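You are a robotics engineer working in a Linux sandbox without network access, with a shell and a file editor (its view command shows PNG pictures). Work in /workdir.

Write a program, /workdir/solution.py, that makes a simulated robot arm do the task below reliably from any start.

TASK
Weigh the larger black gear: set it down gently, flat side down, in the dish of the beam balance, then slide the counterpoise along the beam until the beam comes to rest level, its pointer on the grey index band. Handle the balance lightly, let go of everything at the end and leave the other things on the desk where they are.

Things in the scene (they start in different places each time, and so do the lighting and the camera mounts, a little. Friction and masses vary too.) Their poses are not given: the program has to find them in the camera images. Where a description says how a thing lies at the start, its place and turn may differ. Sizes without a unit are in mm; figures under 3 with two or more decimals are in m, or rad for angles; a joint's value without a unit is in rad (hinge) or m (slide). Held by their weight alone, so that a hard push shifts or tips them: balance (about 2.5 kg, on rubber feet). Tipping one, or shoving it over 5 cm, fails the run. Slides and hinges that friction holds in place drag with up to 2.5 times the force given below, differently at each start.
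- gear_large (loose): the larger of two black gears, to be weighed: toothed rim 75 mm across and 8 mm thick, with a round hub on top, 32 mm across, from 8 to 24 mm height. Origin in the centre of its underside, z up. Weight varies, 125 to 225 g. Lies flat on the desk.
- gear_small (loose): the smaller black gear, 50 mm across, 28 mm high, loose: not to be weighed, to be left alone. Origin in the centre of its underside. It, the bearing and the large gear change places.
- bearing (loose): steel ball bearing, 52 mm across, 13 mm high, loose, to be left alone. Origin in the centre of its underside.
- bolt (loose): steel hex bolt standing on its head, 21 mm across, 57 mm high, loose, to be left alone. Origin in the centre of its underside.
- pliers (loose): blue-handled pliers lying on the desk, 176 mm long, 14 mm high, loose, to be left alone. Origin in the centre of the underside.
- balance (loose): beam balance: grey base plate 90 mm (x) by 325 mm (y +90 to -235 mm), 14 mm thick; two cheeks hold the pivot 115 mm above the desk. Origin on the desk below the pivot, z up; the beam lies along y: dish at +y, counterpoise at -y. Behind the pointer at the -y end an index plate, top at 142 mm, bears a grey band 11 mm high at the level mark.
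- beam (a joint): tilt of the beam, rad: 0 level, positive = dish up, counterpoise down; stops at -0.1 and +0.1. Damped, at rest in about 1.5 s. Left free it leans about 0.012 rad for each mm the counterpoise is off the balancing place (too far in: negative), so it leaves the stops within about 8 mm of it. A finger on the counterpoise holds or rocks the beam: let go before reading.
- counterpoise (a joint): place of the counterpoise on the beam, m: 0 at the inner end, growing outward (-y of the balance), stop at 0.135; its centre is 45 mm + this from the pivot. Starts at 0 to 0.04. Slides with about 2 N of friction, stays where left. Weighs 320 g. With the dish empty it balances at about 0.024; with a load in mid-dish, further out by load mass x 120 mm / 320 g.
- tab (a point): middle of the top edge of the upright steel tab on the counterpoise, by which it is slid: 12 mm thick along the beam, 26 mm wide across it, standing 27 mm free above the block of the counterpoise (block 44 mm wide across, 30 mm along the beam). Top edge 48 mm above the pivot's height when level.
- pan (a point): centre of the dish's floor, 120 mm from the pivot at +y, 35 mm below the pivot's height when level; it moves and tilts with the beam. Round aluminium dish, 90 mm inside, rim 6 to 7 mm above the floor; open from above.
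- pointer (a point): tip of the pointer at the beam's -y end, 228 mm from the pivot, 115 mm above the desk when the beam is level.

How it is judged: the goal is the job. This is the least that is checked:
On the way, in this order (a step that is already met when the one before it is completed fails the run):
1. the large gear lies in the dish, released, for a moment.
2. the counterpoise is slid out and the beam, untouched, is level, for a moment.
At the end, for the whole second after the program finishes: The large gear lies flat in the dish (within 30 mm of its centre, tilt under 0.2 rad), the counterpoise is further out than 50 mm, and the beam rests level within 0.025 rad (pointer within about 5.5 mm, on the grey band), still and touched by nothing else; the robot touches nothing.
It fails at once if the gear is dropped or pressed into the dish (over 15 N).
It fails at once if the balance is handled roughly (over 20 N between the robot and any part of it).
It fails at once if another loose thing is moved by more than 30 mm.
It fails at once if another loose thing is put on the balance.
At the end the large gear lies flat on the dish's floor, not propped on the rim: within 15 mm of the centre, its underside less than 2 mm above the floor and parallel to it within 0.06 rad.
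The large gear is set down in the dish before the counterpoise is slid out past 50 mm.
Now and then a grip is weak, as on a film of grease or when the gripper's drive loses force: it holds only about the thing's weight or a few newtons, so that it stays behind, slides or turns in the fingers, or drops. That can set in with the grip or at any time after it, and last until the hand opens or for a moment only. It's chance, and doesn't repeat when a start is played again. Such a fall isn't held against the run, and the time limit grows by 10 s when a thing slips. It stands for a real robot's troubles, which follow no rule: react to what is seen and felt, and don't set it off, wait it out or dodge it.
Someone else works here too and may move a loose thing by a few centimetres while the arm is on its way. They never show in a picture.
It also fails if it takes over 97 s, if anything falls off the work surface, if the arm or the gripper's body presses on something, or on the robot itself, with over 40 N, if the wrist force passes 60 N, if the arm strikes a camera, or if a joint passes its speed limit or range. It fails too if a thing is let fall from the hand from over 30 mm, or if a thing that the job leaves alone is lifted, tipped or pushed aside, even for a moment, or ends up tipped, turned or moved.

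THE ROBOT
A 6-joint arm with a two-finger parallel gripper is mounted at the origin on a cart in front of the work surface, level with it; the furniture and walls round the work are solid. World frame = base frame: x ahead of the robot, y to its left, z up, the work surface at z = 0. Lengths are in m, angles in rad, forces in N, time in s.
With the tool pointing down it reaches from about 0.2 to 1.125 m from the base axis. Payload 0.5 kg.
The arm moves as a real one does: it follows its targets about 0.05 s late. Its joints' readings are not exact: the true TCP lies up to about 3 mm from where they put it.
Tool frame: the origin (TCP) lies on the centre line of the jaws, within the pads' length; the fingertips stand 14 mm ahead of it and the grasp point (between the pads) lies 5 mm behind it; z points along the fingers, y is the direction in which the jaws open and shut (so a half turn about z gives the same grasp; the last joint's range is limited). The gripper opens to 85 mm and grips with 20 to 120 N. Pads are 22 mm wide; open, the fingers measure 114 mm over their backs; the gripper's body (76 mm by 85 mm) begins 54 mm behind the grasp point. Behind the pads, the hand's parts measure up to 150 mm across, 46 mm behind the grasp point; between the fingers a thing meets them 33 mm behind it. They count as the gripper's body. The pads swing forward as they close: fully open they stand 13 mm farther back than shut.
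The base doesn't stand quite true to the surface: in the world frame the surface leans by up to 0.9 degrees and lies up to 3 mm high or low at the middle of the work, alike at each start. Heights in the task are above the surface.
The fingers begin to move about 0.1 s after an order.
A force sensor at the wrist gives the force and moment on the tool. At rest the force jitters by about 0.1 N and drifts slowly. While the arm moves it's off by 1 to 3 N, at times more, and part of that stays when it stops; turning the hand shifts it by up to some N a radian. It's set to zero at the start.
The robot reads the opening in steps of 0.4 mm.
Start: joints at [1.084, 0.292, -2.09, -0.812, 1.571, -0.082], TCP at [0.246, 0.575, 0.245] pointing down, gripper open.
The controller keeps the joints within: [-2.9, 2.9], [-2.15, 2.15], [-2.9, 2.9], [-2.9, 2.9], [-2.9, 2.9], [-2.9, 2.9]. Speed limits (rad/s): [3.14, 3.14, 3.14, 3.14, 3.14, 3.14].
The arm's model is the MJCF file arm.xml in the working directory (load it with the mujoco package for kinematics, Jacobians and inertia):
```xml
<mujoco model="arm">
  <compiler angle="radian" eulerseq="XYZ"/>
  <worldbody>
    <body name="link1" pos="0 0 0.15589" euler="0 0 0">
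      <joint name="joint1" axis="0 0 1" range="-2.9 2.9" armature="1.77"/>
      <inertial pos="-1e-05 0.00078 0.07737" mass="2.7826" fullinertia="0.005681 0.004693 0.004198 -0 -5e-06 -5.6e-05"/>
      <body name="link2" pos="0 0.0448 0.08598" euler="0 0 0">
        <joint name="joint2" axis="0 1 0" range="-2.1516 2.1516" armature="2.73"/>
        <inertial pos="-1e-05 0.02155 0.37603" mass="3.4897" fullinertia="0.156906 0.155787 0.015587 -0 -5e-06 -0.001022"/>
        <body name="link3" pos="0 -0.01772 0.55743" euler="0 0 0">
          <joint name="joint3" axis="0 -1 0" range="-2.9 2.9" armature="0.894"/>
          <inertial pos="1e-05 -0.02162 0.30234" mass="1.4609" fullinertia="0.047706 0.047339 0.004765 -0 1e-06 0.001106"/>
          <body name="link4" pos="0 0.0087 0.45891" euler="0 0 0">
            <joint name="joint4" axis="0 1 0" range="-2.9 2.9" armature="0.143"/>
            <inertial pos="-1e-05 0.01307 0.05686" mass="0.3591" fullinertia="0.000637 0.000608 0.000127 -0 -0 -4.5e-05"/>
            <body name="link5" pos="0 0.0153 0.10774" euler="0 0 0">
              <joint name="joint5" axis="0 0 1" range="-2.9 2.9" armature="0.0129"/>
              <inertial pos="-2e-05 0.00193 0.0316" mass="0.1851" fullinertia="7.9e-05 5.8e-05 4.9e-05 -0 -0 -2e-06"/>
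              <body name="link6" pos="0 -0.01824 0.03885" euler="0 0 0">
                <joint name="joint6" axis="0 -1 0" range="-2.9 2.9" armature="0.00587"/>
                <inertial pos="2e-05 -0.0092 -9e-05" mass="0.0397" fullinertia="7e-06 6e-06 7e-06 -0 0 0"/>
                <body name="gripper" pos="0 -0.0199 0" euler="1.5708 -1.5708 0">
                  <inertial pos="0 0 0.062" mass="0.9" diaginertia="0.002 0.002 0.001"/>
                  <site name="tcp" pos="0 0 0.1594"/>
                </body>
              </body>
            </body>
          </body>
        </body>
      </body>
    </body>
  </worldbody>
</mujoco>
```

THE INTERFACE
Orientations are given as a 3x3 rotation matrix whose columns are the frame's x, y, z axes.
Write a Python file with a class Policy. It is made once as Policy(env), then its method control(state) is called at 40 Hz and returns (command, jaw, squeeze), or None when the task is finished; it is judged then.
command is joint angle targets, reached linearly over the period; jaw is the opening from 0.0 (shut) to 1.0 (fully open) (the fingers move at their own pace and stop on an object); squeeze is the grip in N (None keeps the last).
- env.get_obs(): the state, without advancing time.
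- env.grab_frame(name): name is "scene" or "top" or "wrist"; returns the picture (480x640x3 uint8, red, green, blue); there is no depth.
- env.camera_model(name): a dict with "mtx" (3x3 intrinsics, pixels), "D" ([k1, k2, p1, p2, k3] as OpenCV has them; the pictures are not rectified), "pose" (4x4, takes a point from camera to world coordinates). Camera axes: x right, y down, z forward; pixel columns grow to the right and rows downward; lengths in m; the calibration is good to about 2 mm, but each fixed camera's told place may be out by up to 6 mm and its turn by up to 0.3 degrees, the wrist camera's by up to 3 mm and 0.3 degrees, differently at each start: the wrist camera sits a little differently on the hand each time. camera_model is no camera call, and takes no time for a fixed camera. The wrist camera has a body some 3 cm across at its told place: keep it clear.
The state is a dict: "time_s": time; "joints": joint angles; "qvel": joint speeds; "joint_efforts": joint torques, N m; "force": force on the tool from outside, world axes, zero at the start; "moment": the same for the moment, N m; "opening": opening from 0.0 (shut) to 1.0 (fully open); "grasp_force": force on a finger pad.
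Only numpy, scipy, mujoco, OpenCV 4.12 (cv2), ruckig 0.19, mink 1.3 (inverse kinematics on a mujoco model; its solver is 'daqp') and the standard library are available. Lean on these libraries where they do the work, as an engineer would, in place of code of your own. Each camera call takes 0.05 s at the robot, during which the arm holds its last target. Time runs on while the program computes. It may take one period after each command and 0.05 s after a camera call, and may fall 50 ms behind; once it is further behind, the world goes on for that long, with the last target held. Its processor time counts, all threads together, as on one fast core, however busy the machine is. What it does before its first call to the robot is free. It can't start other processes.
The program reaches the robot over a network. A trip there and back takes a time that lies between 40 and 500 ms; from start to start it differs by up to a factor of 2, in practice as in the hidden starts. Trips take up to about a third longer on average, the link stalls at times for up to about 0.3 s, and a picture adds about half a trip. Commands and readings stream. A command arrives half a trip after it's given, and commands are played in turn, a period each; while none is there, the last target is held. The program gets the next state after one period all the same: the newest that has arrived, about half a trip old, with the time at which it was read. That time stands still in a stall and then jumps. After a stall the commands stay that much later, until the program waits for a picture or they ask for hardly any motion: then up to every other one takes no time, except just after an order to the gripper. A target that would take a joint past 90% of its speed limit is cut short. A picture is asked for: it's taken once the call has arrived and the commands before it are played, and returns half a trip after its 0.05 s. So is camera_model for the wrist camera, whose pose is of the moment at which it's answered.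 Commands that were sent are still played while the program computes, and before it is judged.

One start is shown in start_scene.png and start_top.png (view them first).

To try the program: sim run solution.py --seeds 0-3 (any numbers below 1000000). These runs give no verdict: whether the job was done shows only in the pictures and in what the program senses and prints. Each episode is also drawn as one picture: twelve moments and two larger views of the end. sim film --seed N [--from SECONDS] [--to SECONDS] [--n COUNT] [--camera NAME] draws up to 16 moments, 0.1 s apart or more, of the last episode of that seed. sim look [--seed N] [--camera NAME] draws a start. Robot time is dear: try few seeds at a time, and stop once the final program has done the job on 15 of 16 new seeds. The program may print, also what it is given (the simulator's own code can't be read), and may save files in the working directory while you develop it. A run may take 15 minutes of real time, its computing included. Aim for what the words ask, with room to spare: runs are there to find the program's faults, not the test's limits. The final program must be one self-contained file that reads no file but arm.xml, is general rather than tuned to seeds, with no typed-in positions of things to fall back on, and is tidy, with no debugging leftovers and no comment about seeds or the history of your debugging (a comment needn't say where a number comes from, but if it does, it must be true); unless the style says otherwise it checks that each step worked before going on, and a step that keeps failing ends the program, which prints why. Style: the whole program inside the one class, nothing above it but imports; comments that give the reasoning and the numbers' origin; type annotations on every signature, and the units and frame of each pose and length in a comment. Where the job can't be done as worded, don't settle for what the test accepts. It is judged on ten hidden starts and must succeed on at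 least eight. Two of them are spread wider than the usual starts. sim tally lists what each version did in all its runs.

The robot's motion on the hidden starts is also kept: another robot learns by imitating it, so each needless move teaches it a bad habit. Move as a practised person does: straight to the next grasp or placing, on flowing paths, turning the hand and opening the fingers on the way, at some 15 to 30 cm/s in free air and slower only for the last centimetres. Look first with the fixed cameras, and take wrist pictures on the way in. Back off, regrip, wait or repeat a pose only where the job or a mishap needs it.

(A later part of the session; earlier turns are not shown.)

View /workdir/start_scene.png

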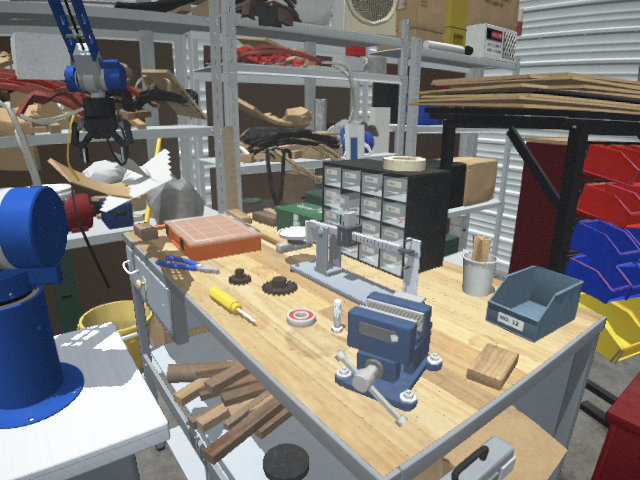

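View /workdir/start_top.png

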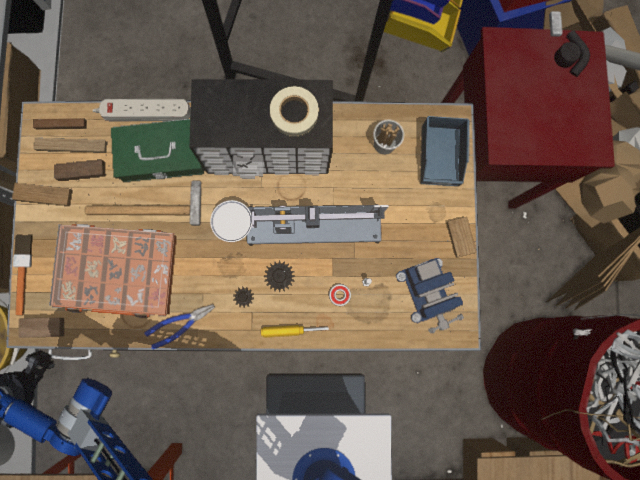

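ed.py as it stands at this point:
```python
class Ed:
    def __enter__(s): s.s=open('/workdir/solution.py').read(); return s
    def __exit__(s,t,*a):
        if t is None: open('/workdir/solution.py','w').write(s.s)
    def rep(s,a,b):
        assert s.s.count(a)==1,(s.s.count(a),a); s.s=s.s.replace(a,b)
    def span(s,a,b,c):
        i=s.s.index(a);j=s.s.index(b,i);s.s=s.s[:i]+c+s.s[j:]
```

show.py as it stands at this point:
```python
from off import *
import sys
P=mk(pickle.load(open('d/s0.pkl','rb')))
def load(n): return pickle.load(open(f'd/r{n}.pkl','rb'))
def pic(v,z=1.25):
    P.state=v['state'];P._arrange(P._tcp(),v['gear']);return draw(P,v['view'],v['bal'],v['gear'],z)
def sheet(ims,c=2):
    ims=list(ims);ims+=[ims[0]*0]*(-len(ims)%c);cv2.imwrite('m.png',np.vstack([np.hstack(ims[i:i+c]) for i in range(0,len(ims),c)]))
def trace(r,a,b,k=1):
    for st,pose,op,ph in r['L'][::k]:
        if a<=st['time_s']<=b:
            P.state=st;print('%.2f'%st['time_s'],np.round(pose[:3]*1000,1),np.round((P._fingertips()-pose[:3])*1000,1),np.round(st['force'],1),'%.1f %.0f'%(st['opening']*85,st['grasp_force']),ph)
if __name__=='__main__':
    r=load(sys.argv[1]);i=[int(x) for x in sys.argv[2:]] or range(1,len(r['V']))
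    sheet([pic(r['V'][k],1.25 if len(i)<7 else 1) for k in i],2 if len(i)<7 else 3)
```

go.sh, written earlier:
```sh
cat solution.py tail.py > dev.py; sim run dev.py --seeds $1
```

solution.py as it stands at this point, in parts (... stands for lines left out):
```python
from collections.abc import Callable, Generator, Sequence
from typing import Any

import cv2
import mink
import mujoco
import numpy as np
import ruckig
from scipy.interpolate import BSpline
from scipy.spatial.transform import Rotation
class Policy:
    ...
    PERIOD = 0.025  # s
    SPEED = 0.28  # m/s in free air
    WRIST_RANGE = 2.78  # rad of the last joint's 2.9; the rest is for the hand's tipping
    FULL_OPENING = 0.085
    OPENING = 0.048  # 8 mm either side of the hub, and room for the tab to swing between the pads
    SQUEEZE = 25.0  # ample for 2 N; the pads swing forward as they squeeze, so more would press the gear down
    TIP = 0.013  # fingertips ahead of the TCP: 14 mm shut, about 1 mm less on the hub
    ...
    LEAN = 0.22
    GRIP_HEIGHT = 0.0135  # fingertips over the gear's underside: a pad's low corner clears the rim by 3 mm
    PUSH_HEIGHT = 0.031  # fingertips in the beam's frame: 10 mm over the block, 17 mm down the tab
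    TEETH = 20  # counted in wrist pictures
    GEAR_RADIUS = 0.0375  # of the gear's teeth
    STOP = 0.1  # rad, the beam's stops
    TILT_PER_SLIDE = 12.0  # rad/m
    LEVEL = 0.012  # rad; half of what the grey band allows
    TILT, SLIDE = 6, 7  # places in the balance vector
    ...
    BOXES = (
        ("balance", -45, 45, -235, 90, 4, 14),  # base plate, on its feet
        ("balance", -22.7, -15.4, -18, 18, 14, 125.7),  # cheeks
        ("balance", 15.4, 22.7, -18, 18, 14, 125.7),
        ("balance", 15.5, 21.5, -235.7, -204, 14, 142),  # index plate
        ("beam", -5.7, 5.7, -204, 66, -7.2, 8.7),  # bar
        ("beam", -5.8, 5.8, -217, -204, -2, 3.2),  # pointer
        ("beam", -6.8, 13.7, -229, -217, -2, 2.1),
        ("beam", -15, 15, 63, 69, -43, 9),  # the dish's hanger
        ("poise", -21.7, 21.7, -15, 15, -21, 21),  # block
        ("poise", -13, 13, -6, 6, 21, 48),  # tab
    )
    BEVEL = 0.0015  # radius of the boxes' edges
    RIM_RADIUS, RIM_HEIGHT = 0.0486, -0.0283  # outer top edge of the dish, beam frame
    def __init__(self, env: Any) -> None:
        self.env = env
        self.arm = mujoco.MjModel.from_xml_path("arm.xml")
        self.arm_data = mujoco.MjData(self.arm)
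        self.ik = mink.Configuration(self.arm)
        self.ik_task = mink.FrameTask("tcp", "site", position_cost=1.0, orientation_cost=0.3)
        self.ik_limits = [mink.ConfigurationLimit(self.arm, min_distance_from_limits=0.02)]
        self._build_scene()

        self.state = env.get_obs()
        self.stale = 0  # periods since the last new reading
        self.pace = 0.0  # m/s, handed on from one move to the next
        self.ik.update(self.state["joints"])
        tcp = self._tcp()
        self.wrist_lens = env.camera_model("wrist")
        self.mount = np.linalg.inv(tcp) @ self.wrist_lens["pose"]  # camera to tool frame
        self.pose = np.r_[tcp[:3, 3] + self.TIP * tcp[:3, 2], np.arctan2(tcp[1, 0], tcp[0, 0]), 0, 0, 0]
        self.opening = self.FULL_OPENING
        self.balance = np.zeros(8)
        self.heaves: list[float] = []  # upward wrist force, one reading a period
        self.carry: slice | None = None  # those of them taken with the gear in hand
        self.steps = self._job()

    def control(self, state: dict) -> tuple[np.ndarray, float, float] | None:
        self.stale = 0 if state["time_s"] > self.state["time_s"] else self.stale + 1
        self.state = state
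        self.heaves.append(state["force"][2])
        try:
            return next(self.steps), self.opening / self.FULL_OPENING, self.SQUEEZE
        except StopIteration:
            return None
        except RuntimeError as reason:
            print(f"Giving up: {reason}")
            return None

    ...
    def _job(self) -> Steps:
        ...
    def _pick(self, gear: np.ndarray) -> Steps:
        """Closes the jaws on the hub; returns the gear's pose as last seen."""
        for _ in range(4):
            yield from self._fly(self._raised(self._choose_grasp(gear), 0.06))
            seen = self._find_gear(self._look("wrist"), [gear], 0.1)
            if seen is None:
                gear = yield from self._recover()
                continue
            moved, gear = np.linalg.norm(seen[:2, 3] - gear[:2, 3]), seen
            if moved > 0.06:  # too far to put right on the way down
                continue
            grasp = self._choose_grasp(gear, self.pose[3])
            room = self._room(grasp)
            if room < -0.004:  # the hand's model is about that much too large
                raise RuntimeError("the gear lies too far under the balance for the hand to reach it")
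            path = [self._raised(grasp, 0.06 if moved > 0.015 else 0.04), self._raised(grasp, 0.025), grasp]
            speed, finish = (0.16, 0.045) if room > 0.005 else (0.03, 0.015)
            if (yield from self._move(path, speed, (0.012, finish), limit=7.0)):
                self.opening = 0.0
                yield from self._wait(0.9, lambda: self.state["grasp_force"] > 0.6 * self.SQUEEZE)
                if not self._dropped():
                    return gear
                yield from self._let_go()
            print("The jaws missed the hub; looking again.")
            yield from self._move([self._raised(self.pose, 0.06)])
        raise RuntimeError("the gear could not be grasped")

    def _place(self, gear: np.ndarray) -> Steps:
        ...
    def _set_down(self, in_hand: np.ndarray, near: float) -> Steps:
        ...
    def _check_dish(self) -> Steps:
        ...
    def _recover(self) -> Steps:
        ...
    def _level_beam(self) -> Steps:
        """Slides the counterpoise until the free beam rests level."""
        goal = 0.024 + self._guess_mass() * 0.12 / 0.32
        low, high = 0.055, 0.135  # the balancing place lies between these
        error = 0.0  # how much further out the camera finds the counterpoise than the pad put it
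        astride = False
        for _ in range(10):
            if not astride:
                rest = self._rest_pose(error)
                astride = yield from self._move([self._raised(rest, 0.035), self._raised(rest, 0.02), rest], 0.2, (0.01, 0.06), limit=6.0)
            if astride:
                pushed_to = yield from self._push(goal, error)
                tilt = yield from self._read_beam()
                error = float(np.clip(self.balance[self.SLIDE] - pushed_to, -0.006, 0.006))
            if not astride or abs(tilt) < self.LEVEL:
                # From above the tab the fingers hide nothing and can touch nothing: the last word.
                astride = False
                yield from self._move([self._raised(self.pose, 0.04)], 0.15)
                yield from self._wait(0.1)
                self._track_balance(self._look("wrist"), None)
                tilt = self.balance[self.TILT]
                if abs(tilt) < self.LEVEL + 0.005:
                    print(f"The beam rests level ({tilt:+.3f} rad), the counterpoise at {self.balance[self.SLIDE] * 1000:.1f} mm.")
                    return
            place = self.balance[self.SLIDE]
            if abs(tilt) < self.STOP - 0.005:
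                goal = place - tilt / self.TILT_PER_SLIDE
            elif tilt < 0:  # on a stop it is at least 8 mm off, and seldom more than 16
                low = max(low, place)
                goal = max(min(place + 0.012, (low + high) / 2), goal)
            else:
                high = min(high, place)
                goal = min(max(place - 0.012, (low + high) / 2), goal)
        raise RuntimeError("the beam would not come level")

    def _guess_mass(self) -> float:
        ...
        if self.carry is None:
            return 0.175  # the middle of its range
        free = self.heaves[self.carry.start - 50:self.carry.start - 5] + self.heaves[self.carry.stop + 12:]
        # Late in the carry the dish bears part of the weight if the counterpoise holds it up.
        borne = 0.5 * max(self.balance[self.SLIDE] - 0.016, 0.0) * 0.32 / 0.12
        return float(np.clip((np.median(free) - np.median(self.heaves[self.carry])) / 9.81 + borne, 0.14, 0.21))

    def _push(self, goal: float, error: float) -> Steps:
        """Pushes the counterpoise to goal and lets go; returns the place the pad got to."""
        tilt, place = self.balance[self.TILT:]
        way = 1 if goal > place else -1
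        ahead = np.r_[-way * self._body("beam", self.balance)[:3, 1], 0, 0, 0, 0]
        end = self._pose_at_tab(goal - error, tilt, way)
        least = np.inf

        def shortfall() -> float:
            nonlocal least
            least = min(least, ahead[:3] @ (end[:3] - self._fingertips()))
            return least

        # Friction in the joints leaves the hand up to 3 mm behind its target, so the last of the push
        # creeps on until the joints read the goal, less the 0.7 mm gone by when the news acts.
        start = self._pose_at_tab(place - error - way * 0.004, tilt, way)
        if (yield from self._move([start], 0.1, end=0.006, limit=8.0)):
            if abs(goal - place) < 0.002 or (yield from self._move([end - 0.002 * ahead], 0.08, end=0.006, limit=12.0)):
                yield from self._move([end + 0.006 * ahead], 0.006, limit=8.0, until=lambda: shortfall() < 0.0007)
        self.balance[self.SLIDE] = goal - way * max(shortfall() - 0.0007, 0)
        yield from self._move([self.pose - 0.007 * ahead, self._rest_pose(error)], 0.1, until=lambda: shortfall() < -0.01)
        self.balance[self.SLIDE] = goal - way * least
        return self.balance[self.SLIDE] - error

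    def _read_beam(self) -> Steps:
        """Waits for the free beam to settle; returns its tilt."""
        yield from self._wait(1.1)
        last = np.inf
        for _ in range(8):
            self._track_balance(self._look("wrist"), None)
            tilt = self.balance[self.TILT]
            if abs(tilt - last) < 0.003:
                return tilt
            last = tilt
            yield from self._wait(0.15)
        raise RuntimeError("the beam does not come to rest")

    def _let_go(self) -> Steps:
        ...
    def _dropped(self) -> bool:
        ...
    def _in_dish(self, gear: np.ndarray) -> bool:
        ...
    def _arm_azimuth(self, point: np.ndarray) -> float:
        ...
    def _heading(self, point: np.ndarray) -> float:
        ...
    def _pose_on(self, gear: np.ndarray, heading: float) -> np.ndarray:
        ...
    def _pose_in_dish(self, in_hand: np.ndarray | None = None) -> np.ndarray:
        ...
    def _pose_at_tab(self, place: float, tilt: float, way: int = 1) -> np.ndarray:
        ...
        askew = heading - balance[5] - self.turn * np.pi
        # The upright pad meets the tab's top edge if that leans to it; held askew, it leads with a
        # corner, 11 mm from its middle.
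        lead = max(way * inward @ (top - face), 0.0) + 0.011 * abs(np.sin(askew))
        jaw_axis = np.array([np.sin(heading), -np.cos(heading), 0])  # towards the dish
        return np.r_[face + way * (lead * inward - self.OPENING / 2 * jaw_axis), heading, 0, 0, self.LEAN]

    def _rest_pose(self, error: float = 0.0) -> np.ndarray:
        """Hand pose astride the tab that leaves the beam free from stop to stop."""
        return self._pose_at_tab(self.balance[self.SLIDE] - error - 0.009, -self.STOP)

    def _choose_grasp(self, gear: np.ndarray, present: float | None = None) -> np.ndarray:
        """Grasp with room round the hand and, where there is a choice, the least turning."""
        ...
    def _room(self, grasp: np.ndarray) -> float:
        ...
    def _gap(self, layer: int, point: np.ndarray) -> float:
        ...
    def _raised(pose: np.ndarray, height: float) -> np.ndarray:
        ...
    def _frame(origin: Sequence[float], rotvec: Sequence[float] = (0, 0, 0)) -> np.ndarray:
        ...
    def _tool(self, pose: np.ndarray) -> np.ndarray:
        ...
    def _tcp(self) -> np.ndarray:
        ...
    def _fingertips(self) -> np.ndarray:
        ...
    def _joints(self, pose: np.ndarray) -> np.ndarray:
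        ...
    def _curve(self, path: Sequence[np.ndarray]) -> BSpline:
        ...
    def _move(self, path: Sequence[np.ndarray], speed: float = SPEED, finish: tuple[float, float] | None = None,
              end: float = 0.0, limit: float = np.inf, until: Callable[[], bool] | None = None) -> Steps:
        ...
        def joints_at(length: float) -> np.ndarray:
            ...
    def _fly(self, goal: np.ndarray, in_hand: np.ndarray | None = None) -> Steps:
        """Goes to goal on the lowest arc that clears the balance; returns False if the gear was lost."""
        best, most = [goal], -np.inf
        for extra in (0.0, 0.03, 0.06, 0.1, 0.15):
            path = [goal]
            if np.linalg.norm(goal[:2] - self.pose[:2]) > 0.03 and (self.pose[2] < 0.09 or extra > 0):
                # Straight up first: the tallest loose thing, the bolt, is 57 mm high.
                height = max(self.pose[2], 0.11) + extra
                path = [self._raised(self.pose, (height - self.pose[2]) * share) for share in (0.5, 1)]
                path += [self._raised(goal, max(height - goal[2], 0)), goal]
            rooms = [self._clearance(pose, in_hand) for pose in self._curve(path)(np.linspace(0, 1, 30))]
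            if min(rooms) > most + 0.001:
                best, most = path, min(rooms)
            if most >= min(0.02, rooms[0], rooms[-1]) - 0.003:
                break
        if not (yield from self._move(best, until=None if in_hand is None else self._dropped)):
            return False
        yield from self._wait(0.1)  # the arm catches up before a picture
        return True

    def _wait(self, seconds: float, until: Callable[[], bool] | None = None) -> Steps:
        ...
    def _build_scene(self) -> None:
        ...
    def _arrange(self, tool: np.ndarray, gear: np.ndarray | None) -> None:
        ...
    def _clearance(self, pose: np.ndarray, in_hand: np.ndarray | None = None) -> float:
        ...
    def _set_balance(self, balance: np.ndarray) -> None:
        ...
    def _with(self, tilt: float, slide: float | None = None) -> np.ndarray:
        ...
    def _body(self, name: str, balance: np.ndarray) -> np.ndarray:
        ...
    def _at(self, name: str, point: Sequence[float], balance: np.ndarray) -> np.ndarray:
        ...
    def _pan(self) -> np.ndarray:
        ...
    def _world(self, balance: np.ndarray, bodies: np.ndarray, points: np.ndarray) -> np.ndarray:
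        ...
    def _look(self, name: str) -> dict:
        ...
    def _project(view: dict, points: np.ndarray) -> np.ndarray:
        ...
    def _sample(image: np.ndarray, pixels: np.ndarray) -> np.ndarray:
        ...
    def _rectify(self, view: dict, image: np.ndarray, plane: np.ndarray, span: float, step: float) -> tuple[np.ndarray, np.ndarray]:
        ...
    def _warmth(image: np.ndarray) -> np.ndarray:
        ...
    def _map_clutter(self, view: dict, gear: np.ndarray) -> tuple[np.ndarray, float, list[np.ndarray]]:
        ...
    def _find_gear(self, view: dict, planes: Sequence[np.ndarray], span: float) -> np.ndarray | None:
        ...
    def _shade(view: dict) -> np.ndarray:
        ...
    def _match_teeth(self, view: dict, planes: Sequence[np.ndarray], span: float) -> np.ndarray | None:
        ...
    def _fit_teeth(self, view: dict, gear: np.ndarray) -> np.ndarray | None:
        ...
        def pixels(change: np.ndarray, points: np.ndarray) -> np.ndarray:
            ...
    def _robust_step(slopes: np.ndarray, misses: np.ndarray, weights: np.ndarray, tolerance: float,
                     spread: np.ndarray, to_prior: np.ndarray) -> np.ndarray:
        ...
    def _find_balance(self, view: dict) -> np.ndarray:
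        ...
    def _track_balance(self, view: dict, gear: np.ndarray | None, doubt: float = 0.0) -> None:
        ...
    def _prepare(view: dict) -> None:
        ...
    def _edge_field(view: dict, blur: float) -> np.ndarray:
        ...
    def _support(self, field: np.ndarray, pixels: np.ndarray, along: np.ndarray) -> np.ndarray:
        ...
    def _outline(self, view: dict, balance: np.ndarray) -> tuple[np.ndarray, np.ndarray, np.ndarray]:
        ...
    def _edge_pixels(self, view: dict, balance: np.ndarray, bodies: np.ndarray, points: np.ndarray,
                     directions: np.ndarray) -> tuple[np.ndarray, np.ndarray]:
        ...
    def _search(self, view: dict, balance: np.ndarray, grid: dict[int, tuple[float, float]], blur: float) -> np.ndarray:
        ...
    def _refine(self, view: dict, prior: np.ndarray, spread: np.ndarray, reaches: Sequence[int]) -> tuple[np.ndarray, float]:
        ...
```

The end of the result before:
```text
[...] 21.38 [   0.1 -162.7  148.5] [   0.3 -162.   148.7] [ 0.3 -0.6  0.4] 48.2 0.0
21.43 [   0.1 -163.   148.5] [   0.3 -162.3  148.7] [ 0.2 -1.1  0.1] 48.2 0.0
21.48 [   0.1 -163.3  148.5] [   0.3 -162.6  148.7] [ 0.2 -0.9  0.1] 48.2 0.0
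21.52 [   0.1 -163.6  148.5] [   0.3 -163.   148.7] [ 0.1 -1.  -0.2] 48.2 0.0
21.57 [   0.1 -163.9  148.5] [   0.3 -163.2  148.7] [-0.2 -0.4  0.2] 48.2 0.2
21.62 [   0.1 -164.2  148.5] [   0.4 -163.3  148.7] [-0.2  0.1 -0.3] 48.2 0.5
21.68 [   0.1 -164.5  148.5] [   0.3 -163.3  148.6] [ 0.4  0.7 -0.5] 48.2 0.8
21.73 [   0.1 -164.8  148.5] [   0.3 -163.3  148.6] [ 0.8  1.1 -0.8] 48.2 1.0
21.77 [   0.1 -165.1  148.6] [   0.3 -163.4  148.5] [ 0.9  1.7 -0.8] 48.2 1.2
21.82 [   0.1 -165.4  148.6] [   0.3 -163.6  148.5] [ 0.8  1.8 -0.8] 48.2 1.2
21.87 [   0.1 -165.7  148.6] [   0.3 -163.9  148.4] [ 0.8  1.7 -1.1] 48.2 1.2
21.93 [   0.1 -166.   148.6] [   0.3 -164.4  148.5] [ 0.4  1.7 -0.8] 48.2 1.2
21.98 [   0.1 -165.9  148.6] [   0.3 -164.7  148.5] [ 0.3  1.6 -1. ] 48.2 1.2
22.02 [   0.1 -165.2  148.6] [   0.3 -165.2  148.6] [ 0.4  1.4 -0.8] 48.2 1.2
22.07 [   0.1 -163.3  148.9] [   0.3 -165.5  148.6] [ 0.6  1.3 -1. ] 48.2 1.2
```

```bash
cd /workdir; python3 - <<'E'
from ed import Ed
with Ed() as e:
    e.span("    def _push(","    def _read_beam",'''    def _push(self, goal: float) -> Steps:
        """Feels for the tab, pushes it from there as far as goal is away, and lets go."""
        tilt, place = self.balance[self.TILT:]
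        way = 1 if goal > place else -1
        ahead = np.r_[-way * self._body("beam", self.balance)[:3, 1], 0, 0, 0, 0]

        def touching() -> bool:
            return self.state["grasp_force"] > 0.15

        def past(pose: np.ndarray) -> float:
            return float(ahead[:3] @ (self._fingertips() - pose[:3]))

        contact = self._pose_at_tab(place - self.error, tilt, way)
        yield from self._move([contact - 0.003 * ahead], 0.1, end=0.008, limit=8.0, until=touching)
        yield from self._move([contact + 0.009 * ahead], 0.008, limit=8.0, until=touching)
        if touching():
            self.error = float(np.clip(self.error - way * past(contact), -0.008, 0.008))
            end = self._pose_at_tab(goal - self.error, tilt, way)
            # Friction in the joints leaves the hand up to 3 mm behind its target, so the last of the push
            # creeps on until the joints read the goal, less the 1.1 mm that passes before a stop acts.
            enough = max(-0.0011, past(end) + 0.0003) if past(end) > -0.002 else -0.0011
            if past(end) > -0.006 or (yield from self._move([end - 0.001 * ahead], 0.08, end=0.006, limit=12.0)):
                yield from self._move([end + 0.007 * ahead], 0.006, limit=8.0, until=lambda: past(end) > enough)
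            self.balance[self.SLIDE] = goal + way * (past(end) + 0.0011)
        yield from self._move([self.pose - 0.007 * ahead, self._rest_pose()], 0.1)

''')
    e.rep("        error = 0.0  # how much further out the camera finds the counterpoise than the pad put it\n","")
    e.rep("rest = self._rest_pose(error)","rest = self._rest_pose()")
    e.span("                pushed_to =","            if not astride or abs",'''                yield from self._push(goal)
                tilt = yield from self._read_beam()
''')
    e.rep("def _rest_pose(self, error: float = 0.0)","def _rest_pose(self)")
    e.rep("self.balance[self.SLIDE] - error - 0.009","self.balance[self.SLIDE] - self.error - 0.009")
    e.rep("        self.steps = self._job()","        self.error = 0.0  # how much further out the camera sees the tab than a pad feels it\n        self.steps = self._job()")
    e.span("    SQUEEZE =","    TIP =","    # The pads swing forward as they squeeze and press the gear down with about a third of the grip,\n    # so a gear that lies on the balance is taken with the least grip there is.\n    FIRM, GENTLE = 40.0, 20.0\n")
    e.rep("self.FULL_OPENING, self.SQUEEZE","self.FULL_OPENING, self.squeeze")
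    e.rep("        self.opening = self.FULL_OPENING\n","        self.opening, self.squeeze = self.FULL_OPENING, self.FIRM\n")
    e.rep("                self.opening = 0.0\n","                self.opening, self.squeeze = 0.0, self.GENTLE if gear[2, 3] > 0.04 else self.FIRM\n")
    e.rep("0.6 * self.SQUEEZE","0.6 * self.squeeze")
    e.span("        for extra in (0.0, 0.03","        if not (yield from self._move(best",'''        x, y = np.linalg.solve(self._body("balance", self.balance), [*self.pose[:3], 1])[:2]
        away = self._body("balance", self.balance)[:3, :2] @ [x, y - np.clip(y, -0.235, 0.12)]  # from its middle line
        away = np.r_[away / max(np.linalg.norm(away), 0.01), 0, 0, 0, 0]
        for extra, aside in product((0.0, 0.03, 0.06, 0.1), (0.0, 0.012, 0.025)):
            path = [goal]
            if np.linalg.norm(goal[:2] - self.pose[:2]) > 0.03 and (self.pose[2] < 0.09 or extra > 0):
                # Up first, since the bolt is 57 mm high, and a little aside if the dish is in the way.
                rise = max(0.11 - self.pose[2], 0.0) + extra
                path = [self._raised(self.pose, up) + out * away for up, out in ((0.2 * rise, 0), (0.4 * rise, aside), (rise, aside))]
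                path += [self._raised(goal, max(self.pose[2] + rise - goal[2], 0)), goal]
            rooms = [self._clearance(pose, in_hand) for pose in self._curve(path)(np.linspace(0, 1, 40))]
            if min(rooms) > most + 0.001:
                best, most = path, min(rooms)
            if most >= min(0.017, rooms[0], rooms[-1]) - 0.002:
                break
''')
    e.rep("self._move(best, until=","self._move(best, self.SPEED if most > 0.01 else 0.15, until=")
    e.rep("from typing import Any","from itertools import product\nfrom typing import Any")
E
cat > paths.py <<'E'
from show import *
for n in sys.argv[1:]:
    r=load(n);V=r['V'];P.balance=V[0]['bal'];g=V[1]['gear'];P.clutter=P._map_clutter(V[0]['view'],V[0]['gear'])
    P.turn=-1 if P.balance[5]-P._arm_azimuth(P._at("beam",[0,-.13,0],P.balance))>.1 else 1
    P.pose=P._choose_grasp(g);ih=np.linalg.inv(P._tool(P.pose))@g
    over=P._pose_in_dish();over[:3]=P._at("beam",[-.02,.13,.038],P.balance)
    def mv(path,speed,**k):
        c=P._curve(path)(np.linspace(0,1,100));rm=[P._clearance(p,ih) for p in c];print(n,speed,'top %.3f'%c[:,2].max(),'room %.3f %.3f %.3f'%(rm[0],min(rm),rm[-1]),(path[1]-P.pose)[:3]);return False
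        yield
    P._move=mv;t=time.process_time();list(P._fly(over,ih));print('   ',time.process_time()-t)
E
python3 paths.py 2984 781 3274 5817 2708 6665 4458 4007 5446;  sh go.sh 7; sh go.sh 9-11
```

```text
2984 0.28 top 0.165 room 0.030 0.027 0.027 [0.     0.     0.0626]
    0.06923760300000015
781 0.28 top 0.165 room 0.030 0.028 0.028 [0.     0.     0.0627]
    0.08068414300000004
3274 0.28 top 0.147 room 0.030 0.025 0.028 [0.     0.     0.0398]
    0.028994237999999894
5817 0.28 top 0.166 room 0.019 0.015 0.030 [-0.0218  0.0123  0.0399]
    0.05798547499999995
2708 0.28 top 0.165 room 0.030 0.016 0.030 [0.     0.     0.0405]
    0.029788584000000062
seed 7: ran (26.6 s, 1.12 s of it while the program computed)
  peaks (forces smoothed over 0.04 s; joint_speed as a share of its limit): {'wrist_N': 9.67, 'joint_speed': 0.61}
  printed:
    [0.17] top [ 0.5637  0.0036  0.0001 -0.0002 -0.0004  0.1626  0.0007  0.0245] 0.85
    [0.17] in dish [ -1.7194 100.3416 -58.4773] [ 0.0003 -0.1001]
    [0.17] grasp [ 0.528   0.2105  0.0135  1.1417 -0.      0.      0.22  ] turn -1 room 0.022
    [3.00] gear (array([ 0.5253,  0.2091, -0.0023]), array([0.0087, 0.0067])) 0.371 [-0.0007 -0.0009 -0.0023 -0.0067  0.0087] 20
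    [3.00] grasp [ 0.5254  0.2092  0.0112  1.1417 -0.0067  0.0087  0.22  ] turn -1 room 0.021
    The gear is not where it should be; looking for it.
    [6.17] gear (array([ 0.5222,  0.2096, -0.0014]), array([0.0025, 0.002 ])) 0.362 [-0.0011 -0.0008 -0.0015 -0.002   0.0025] 20
    [6.17] in dish [ -7.5667 100.5043 -59.8822] [ 0.0031 -0.0986]
    [6.17] grasp [ 0.5223  0.2096  0.0121  1.1417 -0.002   0.0025  0.22  ] turn -1 room 0.019
    [7.33] gear (array([ 0.5219,  0.2096, -0.0019]), array([0.0021, 0.0035])) 0.329 [ 0.0001 -0.001  -0.0004 -0.0015 -0.0004] 20
    [7.33] grasp [ 0.5219  0.2097  0.0116  1.1417 -0.0035  0.0021  0.22  ] turn -1 room 0.019
    [11.92] gear (array([0.5222, 0.1267, 0.1395]), array([-0.0316,  0.0833])) 0.245 [ 0.0009  0.0011 -0.0003  0.1055 -0.0557] 13
    [11.92] bal [ 0.5595 -0.0005 -0.0004 -0.0152  0.0065  0.1583  0.0045  0.0245] 0.86
    [15.75] bal [ 0.5593 -0.0008 -0.0012 -0.018   0.0066  0.158  -0.0998  0.025 ] 0.84
    [15.75] gear (array([0.5405, 0.1138, 0.0674]), array([-0.0107,  0.1333])) 0.321 [-0.0008 -0.0007  0.0022 -0.0169  0.0012] 19
    [15.75] in dish [-1.259  -1.1754  2.2477] [0.0012 0.0169]
    [15.75] mass 0.14 76.5
    [20.26] bal [ 0.5585  0.0003 -0.0021 -0.0154  0.0096  0.1587  0.0234  0.0755] 0.87
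    [20.62] bal [ 0.5585  0.0003 -0.0021 -0.0152  0.0097  0.1587  0.0225  0.0755] 0.88
    [23.76] bal [ 0.5585  0.0003 -0.0021 -0.0152  0.0101  0.1591 -0.0023  0.0732] 0.87
    [24.12] bal [ 0.5585  0.0003 -0.0021 -0.0152  0.0101  0.1591 -0.0024  0.0732] 0.87
    [25.06] bal [ 0.5586  0.     -0.0024 -0.0167  0.0082  0.158  -0.0032  0.0734] 0.83
    The beam rests level (-0.003 rad), the counterpoise at 73.4 mm.
    [25.06] saved d/r4007.pkl
seed 7 drawn, picture: /workdir/pics/film_16_7.png
1 run
seed 9: ran (23.27 s, 0.72 s of it while the program computed)
  peaks (forces smoothed over 0.04 s; joint_speed as a share of its limit): {'wrist_N': 9.76, 'joint_speed': 0.38}; upsets: ['gear_large was moved 22 mm at 3.1 s']
  printed:
    [0.16] top [ 0.6255  0.0373  0.0001 -0.0004  0.0004  0.3467  0.0739  0.0306] 0.85
    [0.16] in dish [-153.3948 -122.3871  -81.0187] [-0.0006 -0.1001]
    [0.16] grasp [ 0.486  -0.028   0.0135 -2.4199 -0.      0.      0.22  ] turn -1 room 0.03
    [4.17] gear (array([ 0.4557, -0.0426,  0.001 ]), array([0.0161, 0.0286])) 0.209 [ 0.0002 -0.0006  0.001  -0.0286  0.0161] 20
    [4.17] grasp [ 0.4559 -0.0422  0.0145 -2.0199 -0.0286  0.0161  0.22  ] turn -1 room 0.03
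    [7.62] gear (array([0.5618, 0.1475, 0.149 ]), array([-0.0396,  0.1227])) 0.119 [ 0.0002  0.0008  0.0006 -0.02   -0.0252] 12
    [7.62] bal [ 0.6155  0.0328 -0.0003 -0.0196  0.0069  0.3455  0.0962  0.0306] 0.84
    [11.35] bal [ 0.615   0.0323 -0.0015 -0.0215  0.0098  0.3465 -0.0989  0.032 ] 0.89
    [11.35] gear (array([0.5764, 0.1426, 0.0672]), array([-0.0381,  0.1317])) 0.19 [ 0.0005 -0.0001  0.0025 -0.0204 -0.0074] 20
    [11.35] in dish [ 0.015  -0.5702  2.4647] [-0.0074  0.0204]
    [11.35] mass 0.21 102.75
    [16.25] bal [ 0.6148  0.0338 -0.0026 -0.0189  0.0142  0.347  -0.0549  0.1022] 0.88
    [16.60] bal [ 0.6148  0.0338 -0.0026 -0.0187  0.0144  0.347  -0.0584  0.1022] 0.88
    [16.94] bal [ 0.6148  0.0338 -0.0027 -0.0187  0.0145  0.347  -0.0562  0.1022] 0.88
    [20.43] bal [ 0.6147  0.0338 -0.0027 -0.0186  0.015   0.3473 -0.001   0.1069] 0.87
    [20.77] bal [ 0.6148  0.0338 -0.0027 -0.0186  0.015   0.3473 -0.0037  0.1068] 0.86
    [21.76] bal [ 0.6145  0.0336 -0.0026 -0.018   0.0126  0.347   0.0006  0.1069] 0.86
    The beam rests level (+0.001 rad), the counterpoise at 106.9 mm.
    [21.76] saved d/r2700.pkl
seed 10: ran (27.49 s, 0.91 s of it while the program computed)
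  peaks (forces smoothed over 0.04 s; joint_speed as a share of its limit): {'wrist_N': 11.29, 'joint_speed': 0.33}
  printed:
    [0.18] top [ 0.569   0.1027 -0.0003 -0.      0.0006  0.4013 -0.1007  0.0122] 0.76
    [0.18] in dish [-138.543  -168.6235  -85.2064] [-0.0005 -0.0997]
    [0.18] grasp [ 0.465  -0.007   0.0135 -2.4902 -0.      0.      0.22  ] turn -1 room 0.03
    [4.28] gear (array([ 0.4642, -0.014 , -0.0011]), array([0.0334, 0.0189])) 0.31 [ 0.0012  0.001  -0.0011 -0.0189  0.0334] 20
    [4.28] grasp [ 0.4647 -0.0137  0.0124 -2.4902 -0.0189  0.0334  0.22  ] turn -1 room 0.03
    [7.82] gear (array([0.5015, 0.2143, 0.1258]), array([-0.0528,  0.0797])) 0.194 [-0.0008 -0.0012 -0.0003 -0.0715  0.0957] 14
    [7.82] bal [ 0.5698  0.0961 -0.0026 -0.0202  0.0043  0.4017 -0.0998  0.0122] 0.87
    [11.57] bal [ 0.57    0.0952 -0.0037 -0.0226  0.0045  0.4003 -0.1002  0.0128] 0.77
    [11.57] gear (array([0.5252, 0.2027, 0.0643]), array([-0.0279,  0.1244])) 0.295 [ 0.0002 -0.0004  0.0019 -0.0068  0.0099] 20
    [11.57] in dish [-0.2943 -0.9352  1.9248] [0.0099 0.0068]
    [11.57] mass 0.1960377695501134 97.51416358129252
    [16.50] bal [ 0.569   0.0963 -0.0056 -0.0221  0.0092  0.4004 -0.1011  0.0964] 0.85
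    [16.84] bal [ 0.569   0.0963 -0.0056 -0.0221  0.0093  0.4005 -0.1011  0.0964] 0.85
    [20.03] bal [ 0.569   0.0963 -0.0057 -0.0223  0.01    0.4008  0.0193  0.1077] 0.88
    [20.32] bal [ 0.569   0.0963 -0.0057 -0.0222  0.0101  0.4007  0.0114  0.1077] 0.87
    [20.68] bal [ 0.5689  0.0963 -0.0057 -0.0222  0.0103  0.4009  0.0162  0.1076] 0.87
    [20.98] bal [ 0.569   0.0963 -0.0057 -0.0224  0.0099  0.4007  0.0203  0.1077] 0.88
    [21.32] bal [ 0.5689  0.0963 -0.0057 -0.0223  0.0099  0.4007  0.0202  0.1077] 0.88
    [24.62] bal [ 0.569   0.0962 -0.0057 -0.0228  0.01    0.4005 -0.0045  0.1056] 0.86
    [24.98] bal [ 0.569   0.0963 -0.0057 -0.0226  0.0099  0.4006 -0.0037  0.1056] 0.86
    [25.94] bal [ 0.569   0.0959 -0.0056 -0.0215  0.0076  0.4003 -0.0056  0.1056] 0.82
    The beam rests level (-0.006 rad), the counterpoise at 105.6 mm.
    [25.94] saved d/r2753.pkl
seed 11: ran (22.06 s, 0.74 s of it while the program computed)
  peaks (forces smoothed over 0.04 s; joint_speed as a share of its limit): {'wrist_N': 7.4, 'joint_speed': 0.39}
  printed:
    [0.23] top [ 0.602   0.0172 -0.0002 -0.0008  0.0016  0.2337 -0.0255  0.0208] 0.8
    [0.23] in dish [-50.6085 139.5237 -54.3086] [-0.0018 -0.1002]
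    [0.23] grasp [ 0.495   0.248   0.0135 -2.4078 -0.      0.      0.22  ] turn -1 room 0.02
    [3.75] gear (array([ 0.5017,  0.2488, -0.0058]), array([0.0159, 0.0221])) 0.317 [ 0.0027  0.0013 -0.0058 -0.0221  0.0159] 20
    [3.75] grasp [ 0.5019  0.2491  0.0077 -2.4108 -0.0221  0.0159  0.22  ] turn -1 room 0.017
    [6.78] gear (array([0.5532, 0.1415, 0.1408]), array([-0.1273,  0.0516])) 0.283 [-0.0012 -0.0001  0.0051 -0.0255  0.0091] 9
    [6.78] bal [ 0.6091  0.017  -0.0018 -0.0158  0.0064  0.2262 -0.0271  0.0208] 0.84
    [10.22] bal [ 0.6097  0.0172 -0.002  -0.0172  0.007   0.2267 -0.0977  0.0226] 0.9
    [10.22] gear (array([0.5859, 0.1314, 0.0669]), array([-0.0219,  0.119 ])) 0.236 [-0.0008 -0.0001  0.0024 -0.006  -0.0052] 19
    [10.22] in dish [ 1.6874 -0.5839  2.4247] [-0.0052  0.006 ]
    [10.22] mass 0.16921215852978155 87.45455944866808
    [15.19] bal [ 0.6093  0.0183 -0.003  -0.0139  0.0115  0.2266 -0.0311  0.0867] 0.87
    [15.59] bal [ 0.6092  0.0183 -0.0031 -0.0137  0.0117  0.2267 -0.0325  0.0867] 0.88
    [19.03] bal [ 0.6093  0.0183 -0.0031 -0.014   0.0116  0.2264  0.0078  0.09  ] 0.9
    [19.43] bal [ 0.6093  0.0183 -0.0031 -0.014   0.0117  0.2265  0.008   0.09  ] 0.9
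    [20.46] bal [ 0.6092  0.0182 -0.0031 -0.0141  0.0094  0.2263  0.0087  0.09  ] 0.86
    The beam rests level (+0.009 rad), the counterpoise at 90.0 mm.
    [20.46] saved d/r6069.pkl
seed 9 drawn, picture: /workdir/pics/film_19_9.png
seed 10 drawn, picture: /workdir/pics/film_19_10.png
seed 11 drawn, picture: /workdir/pics/film_19_11.png
3 run
Traceback (most recent call last):
  File "/workdir/paths.py", line 3, in <module>
    r=load(n);V=r['V'];P.balance=V[0]['bal'];g=V[1]['gear'];P.clutter=P._map_clutter(V[0]['view'],V[0]['gear'])
                                                                      ~~~~~~~~~~~~~~^^^^^^^^^^^^^^^^^^^^^^^^^^^
  File "/workdir/solution.py", line 649, in _map_clutter
    warmth, points = self._rectify(view, self._warmth(view["image"]), self._frame(gear[:3, 3] + [0, 0, 0.03]), 0.3, step)
                                                                                  ~~~~^^^^^^^
TypeError: 'NoneType' object is not subscriptable
```

```bash
cd /workdir; python3 -c "
from show import *
r=load(4007);trace(r,4.0,5.1,1);print();trace(r,8.3,9.6,1)"; sim film --seed 7 --from 4.2 --to 5.3 --n 12 --camera wrist;  sim film --seed 7 --from 4.4 --to 4.9 --n 6 --camera scene; sim tally | tail -3
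```

```text
4.00 [525.4 209.2  11.2] [ 0.7 -0.7  2.6] [ 0.5  0.  -0.1] 48.2 0 _pick/_move
4.03 [525.4 209.2  11.2] [ 0.6 -0.7  1.3] [ 0.9  0.5 -0.6] 48.2 0 _pick/_move
4.06 [525.4 209.2  11.2] [ 0.5 -0.7  0.5] [ 0.5  0.5 -1. ] 48.2 0 _pick/_wait
4.08 [525.4 209.2  11.2] [ 0.4 -0.8  0.1] [-0.1  0.3 -0.8] 48.2 0 _pick/_wait
4.10 [525.4 209.2  11.2] [ 0.3 -0.8 -0.3] [-0.3 -0.1 -0.4] 48.2 0 _pick/_wait
4.12 [525.4 209.2  11.2] [ 0.2 -0.8 -0.4] [-0.3 -0.6 -0.3] 48.2 0 _pick/_wait
4.15 [525.4 209.2  11.2] [ 0.1 -0.7 -0.4] [-0.5 -0.2 -0. ] 48.2 0 _pick/_wait
4.18 [525.4 209.2  11.2] [ 0.1 -0.5 -0.4] [-0.1 -0.3  0.2] 48.2 0 _pick/_wait
4.20 [525.4 209.2  11.2] [ 0.1 -0.4 -0.4] [-0.1 -0.3  0.1] 48.2 0 _pick/_wait
4.23 [525.4 209.2  11.2] [ 0.  -0.3 -0.4] [-0.1 -0.  -0.1] 47.4 0 _pick/_wait
4.26 [525.4 209.2  11.2] [ 0.  -0.2 -0.4] [-0.1 -0.1 -0.2] 44.6 0 _pick/_wait
4.28 [525.4 209.2  11.2] [-0.  -0.2 -0.4] [ 0.  -0.2 -0.2] 42.2 0 _pick/_wait
4.31 [525.4 209.2  11.2] [-0.  -0.1 -0.4] [-0.  -0.1  0. ] 37.4 0 _pick/_wait
4.33 [525.4 209.2  11.2] [-0.  -0.1 -0.4] [-0.1 -0.1  0.1] 34.6 0 _pick/_wait
4.36 [525.4 209.2  11.2] [-0.  -0.  -0.4] [-0.3 -0.4  2.6] 29.9 6 _pick/_wait
4.38 [525.4 209.2  11.2] [ 0.1  0.1 -0.2] [-2.5 -0.   6.7] 28.3 40 _place/_fly/_move
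4.41 [525.4 209.2  11.3] [ 0.   0.1 -0.3] [-3.4 -0.7  8.8] 28.3 39 _place/_fly/_move
4.43 [525.4 209.2  11.6] [ 0.1  0.1 -0.6] [-3.4 -0.5  9.3] 28.3 39 _place/_fly/_move
4.46 [525.4 209.2  12.1] [ 0.1  0.1 -1. ] [-3.3 -0.7  9. ] 28.3 39 _place/_fly/_move
4.48 [525.4 209.3  12.9] [ 0.1  0.1 -1.8] [-3.2 -0.7  8.8] 28.3 39 _place/_fly/_move
4.50 [525.4 209.3  14. ] [ 0.1  0.  -3. ] [-3.3 -0.7  8.8] 28.3 39 _place/_fly/_move
4.53 [525.4 209.4  15.7] [ 0.1 -0.  -4.7] [-3.3 -0.8  8.8] 28.3 39 _place/_fly/_move
4.56 [525.3 209.5  17.8] [ 0.2 -0.2 -6.8] [-1.3 -0.5  6.2] 27.9 39 _place/_fly/_move
4.58 [525.3 209.8  20.5] [ 0.3 -0.3 -9.4] [-1.1  1.7  5.5] 27.9 39 _place/_fly/_move
4.61 [525.2 210.2  23.6] [  0.4  -0.8 -12.5] [-1.5  2.1  5.8] 27.9 39 _place/_fly/_move
4.63 [525.  210.9  27.2] [  0.5  -1.5 -16. ] [0.4 1.1 1.3] 28.7 21 _place/_fly/_move
4.65 [524.8 212.   31.2] [  0.5  -2.7 -19.8] [1.1 0.2 0.4] 29.1 13 _place/_fly/_move
4.68 [524.5 213.4  35.6] [  0.1  -4.3 -23.2] [ 1.2 -0.2 -0.6] 29.5 8 _place/_fly/_move
4.70 [524.1 215.2  40.4] [ -0.   -6.3 -27. ] [ 0.8 -0.9 -0.2] 29.5 6 _place/_fly/_move
4.73 [523.6 217.4  45.6] [ -0.3  -8.4 -29.2] [ 0.9 -0.5 -0.1] 29.5 1 _place/_fly/_move
4.76 [523.1 220.   51. ] [ -0.2 -10.7 -31.7] [ 0.5 -0.2 -1. ] 28.3 2 _place/_fly/_move
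4.78 [522.5 222.7  56.8] [ -0.2 -12.8 -33.8] [ 0.3  1.7 -1. ] 25.9 0 _place/_fly/_move
4.81 [521.9 225.3  62.8] [ -0.5 -14.6 -35.8] [-0.5  0.6  0.1] 21.9 0 _place/_fly/_move
4.83 [521.5 227.2  68. ] [ -0.8 -15.9 -38.2] [-1.  -0.2 -1.1] 19.5 0 _place/_fly/_move
4.86 [521.2 228.5  72.5] [ -2.2 -15.3 -36.6] [-0.8 -0.7 -2.2] 13.9 0 _place/_fly/_move
4.88 [521.  229.4  76.1] [ -2.8 -14.9 -36.9] [-1.3 -1.1 -1.7] 11.5 0 _place/_fly/_move
4.90 [520.9 229.9  78.8] [ -3.7 -13.1 -34.4] [-1.4 -1.3 -0.9] 7.6 0 _place/_fly/_move
4.92 [520.8 230.2  80.6] [ -4.4 -10.8 -30.5] [-1.1 -0.9 -0.2] 3.6 0 _place/_fly/_move
4.95 [520.8 230.4  81.5] [ -4.8  -8.3 -25.5] [-0.4  0.1  0.5] 0.8 0 _place/_fly/_move
4.97 [520.8 230.4  81.5] [ -4.9  -6.  -19.8] [0.4 1.5 1.8] 0.0 0 _recover/_move
5.00 [520.8 230.4  81.6] [ -4.6  -4.2 -14.8] [0.2 1.3 2.3] 0.0 0 _recover/_move
5.03 [520.8 230.4  81.9] [-4.2 -2.5 -9.4] [-0.2  1.1  1.8] 0.0 0 _recover/_move
5.05 [520.8 230.4  82.4] [-4.  -1.9 -7.8] [-0.3  1.1  0.7] 0.0 0 _recover/_move
5.08 [520.8 230.4  83.2] [-3.6 -1.3 -5.7] [-0.5  1.1  1.8] 0.0 0 _recover/_move

8.30 [521.9 209.7  11.7] [ 0.4 -0.9  3.8] [ 0.  -0.2 -0.2] 48.2 0 _pick/_move
8.32 [521.9 209.7  11.7] [ 0.4 -0.9  2.8] [-0.1 -0.  -0.7] 48.2 0 _pick/_move
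8.34 [521.9 209.7  11.6] [ 0.4 -0.9  2.2] [ 0.5 -0.1 -0.7] 48.2 0 _pick/_move
8.38 [521.9 209.7  11.6] [ 0.4 -0.9  1. ] [ 0.1 -0.1 -1.2] 48.2 0 _pick/_wait
8.39 [521.9 209.7  11.6] [ 0.3 -0.9  0.5] [-0.3  0.4 -1. ] 48.2 0 _pick/_wait
8.43 [521.9 209.7  11.6] [ 0.2 -1.  -0.2] [-0.3  0.4 -0.5] 48.2 0 _pick/_wait
8.45 [521.9 209.7  11.6] [ 0.2 -1.  -0.4] [-0.   0.2 -0.3] 48.2 0 _pick/_wait
8.47 [521.9 209.7  11.6] [ 0.2 -1.  -0.5] [ 0.   0.2 -0.3] 48.2 0 _pick/_wait
8.50 [521.9 209.7  11.6] [ 0.2 -0.9 -0.4] [-0.  0.  0.] 48.2 0 _pick/_wait
8.53 [521.9 209.7  11.6] [ 0.2 -0.9 -0.4] [-0.   0.1  0. ] 48.2 0 _pick/_wait
8.55 [521.9 209.7  11.6] [ 0.2 -1.  -0.4] [-0.  -0.1  0. ] 47.4 0 _pick/_wait
8.57 [521.9 209.7  11.6] [ 0.3 -0.9 -0.4] [ 0.1 -0.2  0.1] 45.4 0 _pick/_wait
8.59 [521.9 209.7  11.6] [ 0.2 -0.9 -0.4] [0.2 0.2 0.2] 42.2 0 _pick/_wait
8.62 [521.9 209.7  11.6] [ 0.1 -0.7 -0.4] [0.1 0.  0. ] 37.4 0 _pick/_wait
8.65 [521.9 209.7  11.6] [ 0.1 -0.6 -0.4] [0.1 0.  0. ] 33.4 0 _pick/_wait
8.68 [521.9 209.7  11.6] [ 0.  -0.5 -0.4] [-1.3  0.4  2.2] 29.9 5 _pick/_wait
8.70 [521.9 209.7  11.7] [ 0.2 -0.3 -0.2] [-2.  -0.1  5.7] 27.9 40 _place/_fly/_move
8.72 [521.9 209.7  11.8] [ 0.2 -0.3 -0.3] [-3.7 -0.7 10.5] 27.9 39 _place/_fly/_move
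8.75 [521.9 209.7  12. ] [ 0.2 -0.4 -0.5] [-3.4 -1.2  9.3] 27.9 39 _place/_fly/_move
8.77 [521.9 209.7  12.5] [ 0.2 -0.3 -1. ] [-3.4 -1.6  9.2] 27.9 39 _place/_fly/_move
8.80 [521.9 209.7  13.3] [ 0.2 -0.4 -1.8] [-3.2 -1.4  8.9] 27.9 39 _place/_fly/_move
8.82 [521.9 209.7  14.5] [ 0.2 -0.4 -3. ] [-3.2 -1.5  9. ] 27.9 39 _place/_fly/_move
8.85 [521.8 209.8  16.1] [ 0.2 -0.5 -4.6] [-3.2 -1.4  8.9] 27.9 39 _place/_fly/_move
8.87 [521.8 209.9  18.3] [ 0.2 -0.6 -6.8] [-3.1 -1.4  8.8] 27.9 39 _place/_fly/_move
8.90 [521.7 210.2  20.9] [ 0.3 -0.9 -9.4] [-3.2 -1.5  8.8] 27.9 39 _place/_fly/_move
8.92 [521.6 210.7  24. ] [  0.4  -1.4 -12.5] [-3.1 -1.6  8.7] 27.9 39 _place/_fly/_move
8.94 [521.4 211.4  27.6] [  0.6  -2.1 -16.1] [-0.6 -1.1  2.7] 27.9 39 _place/_fly/_move
8.97 [521.2 212.4  31.6] [  0.5  -3.1 -19.9] [ 1.4  0.6 -1.8] 27.9 39 _place/_fly/_move
9.00 [520.8 213.8  36. ] [ -0.2  -4.8 -23.6] [ 0.2  0.4 -3.3] 27.9 39 _place/_fly/_move
9.02 [520.4 215.6  40.8] [ -0.2  -6.7 -27.5] [ 0.2  0.4 -2.8] 27.9 39 _place/_fly/_move
9.05 [519.8 217.8  46. ] [ -0.4  -8.7 -29.7] [ 0.1 -0.  -3.4] 27.9 39 _place/_fly/_move
9.07 [519.1 220.3  51.4] [ -0.2 -10.9 -32.1] [ 0.4  0.4 -2.2] 27.9 39 _place/_fly/_move
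9.10 [518.5 223.   57.2] [  0.  -13.  -34.3] [ 1.  -0.5 -4. ] 27.9 39 _place/_fly/_move
9.12 [517.8 225.6  63.3] [  0.2 -15.1 -37.7] [ 1.3 -0.7 -3.8] 27.9 39 _place/_fly/_move
9.15 [517.2 227.9  69.7] [ -0.5 -15.9 -38.4] [ 2.5 -0.8 -2.6] 27.9 39 _place/_fly/_move
9.18 [516.8 229.7  76.4] [ -1.5 -16.1 -40.5] [ 1.6 -0.7 -3.2] 27.9 39 _place/_fly/_move
9.20 [516.4 230.8  83.2] [ -2.5 -15.2 -42.2] [ 0.8 -0.9 -3.9] 27.9 39 _place/_fly/_move
9.22 [516.2 231.1  89.5] [ -3.4 -13.1 -43.1] [ 0.   0.2 -3.6] 27.9 39 _place/_fly/_move
9.24 [516.1 230.8  94.9] [ -4.  -11.2 -44.7] [ 0.2 -0.1 -4.1] 27.9 39 _place/_fly/_move
9.27 [516.1 230.2  99.4] [ -4.7  -7.9 -43.2] [ 0.6  0.3 -4.8] 27.9 39 _place/_fly/_move
9.29 [516.1 229.3 103.2] [ -5.3  -4.6 -40.5] [ 0.1  0.3 -3.1] 27.9 39 _place/_fly/_move
9.32 [516.2 228.3 106.4] [ -5.9  -1.  -34.7] [ 1.   0.8 -2.2] 27.9 39 _place/_fly/_move
9.35 [516.2 227.1 109.1] [ -6.2   1.4 -30.8] [-0.3  1.1 -2. ] 27.9 39 _place/_fly/_move
9.38 [516.3 225.9 111.6] [ -6.3   3.2 -26.8] [-1.   0.3  0. ] 27.9 39 _place/_fly/_move
9.39 [516.3 224.7 113.7] [ -6.3   4.9 -25.1] [-0.3  1.1 -0.8] 27.9 39 _place/_fly/_move
9.43 [516.4 223.5 115.7] [ -6.4   6.7 -20.4] [-1.1  0.5 -0.8] 27.9 39 _place/_fly/_move
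9.45 [516.5 222.2 117.5] [ -6.3   7.8 -18.1] [-1.9  0.2 -0.7] 27.9 39 _place/_fly/_move
9.47 [516.6 220.9 119.1] [ -6.2   8.4 -16.4] [-0.7 -0.5 -2.3] 27.9 39 _place/_fly/_move
9.49 [516.7 219.6 120.6] [ -6.3   9.2 -16. ] [-0.9 -0.3 -0.4] 27.9 39 _place/_fly/_move
9.52 [516.8 218.3 122. ] [ -6.4   9.5 -15. ] [-0.2 -0.1 -0.5] 27.9 39 _place/_fly/_move
9.55 [516.8 216.9 123.3] [ -6.5   9.3 -13.6] [ 1.1  1.6 -0.5] 27.9 39 _place/_fly/_move
9.57 [516.9 215.6 124.5] [ -6.6   9.5 -13.1] [ 0.4  1.6 -1.5] 27.9 39 _place/_fly/_move
9.60 [517.  214.3 125.7] [ -6.7   9.5 -12.7] [-0.9  2.  -0.8] 27.9 39 _place/_fly/_move
picture: /workdir/pics/part_2_7.png
picture: /workdir/pics/part_3_7.png
version 8, dev.py: 4 runs, on seeds 5-8; peak wrist force 9 N, highest fall 32 mm, largest shift of a thing to be left alone 0 mm
version 9, dev.py: 4 runs, on seeds 7,9-11; peak wrist force 11 N, highest fall 0 mm, largest shift of a thing to be left alone 0 mm
The program as it stands hasn't run.
```

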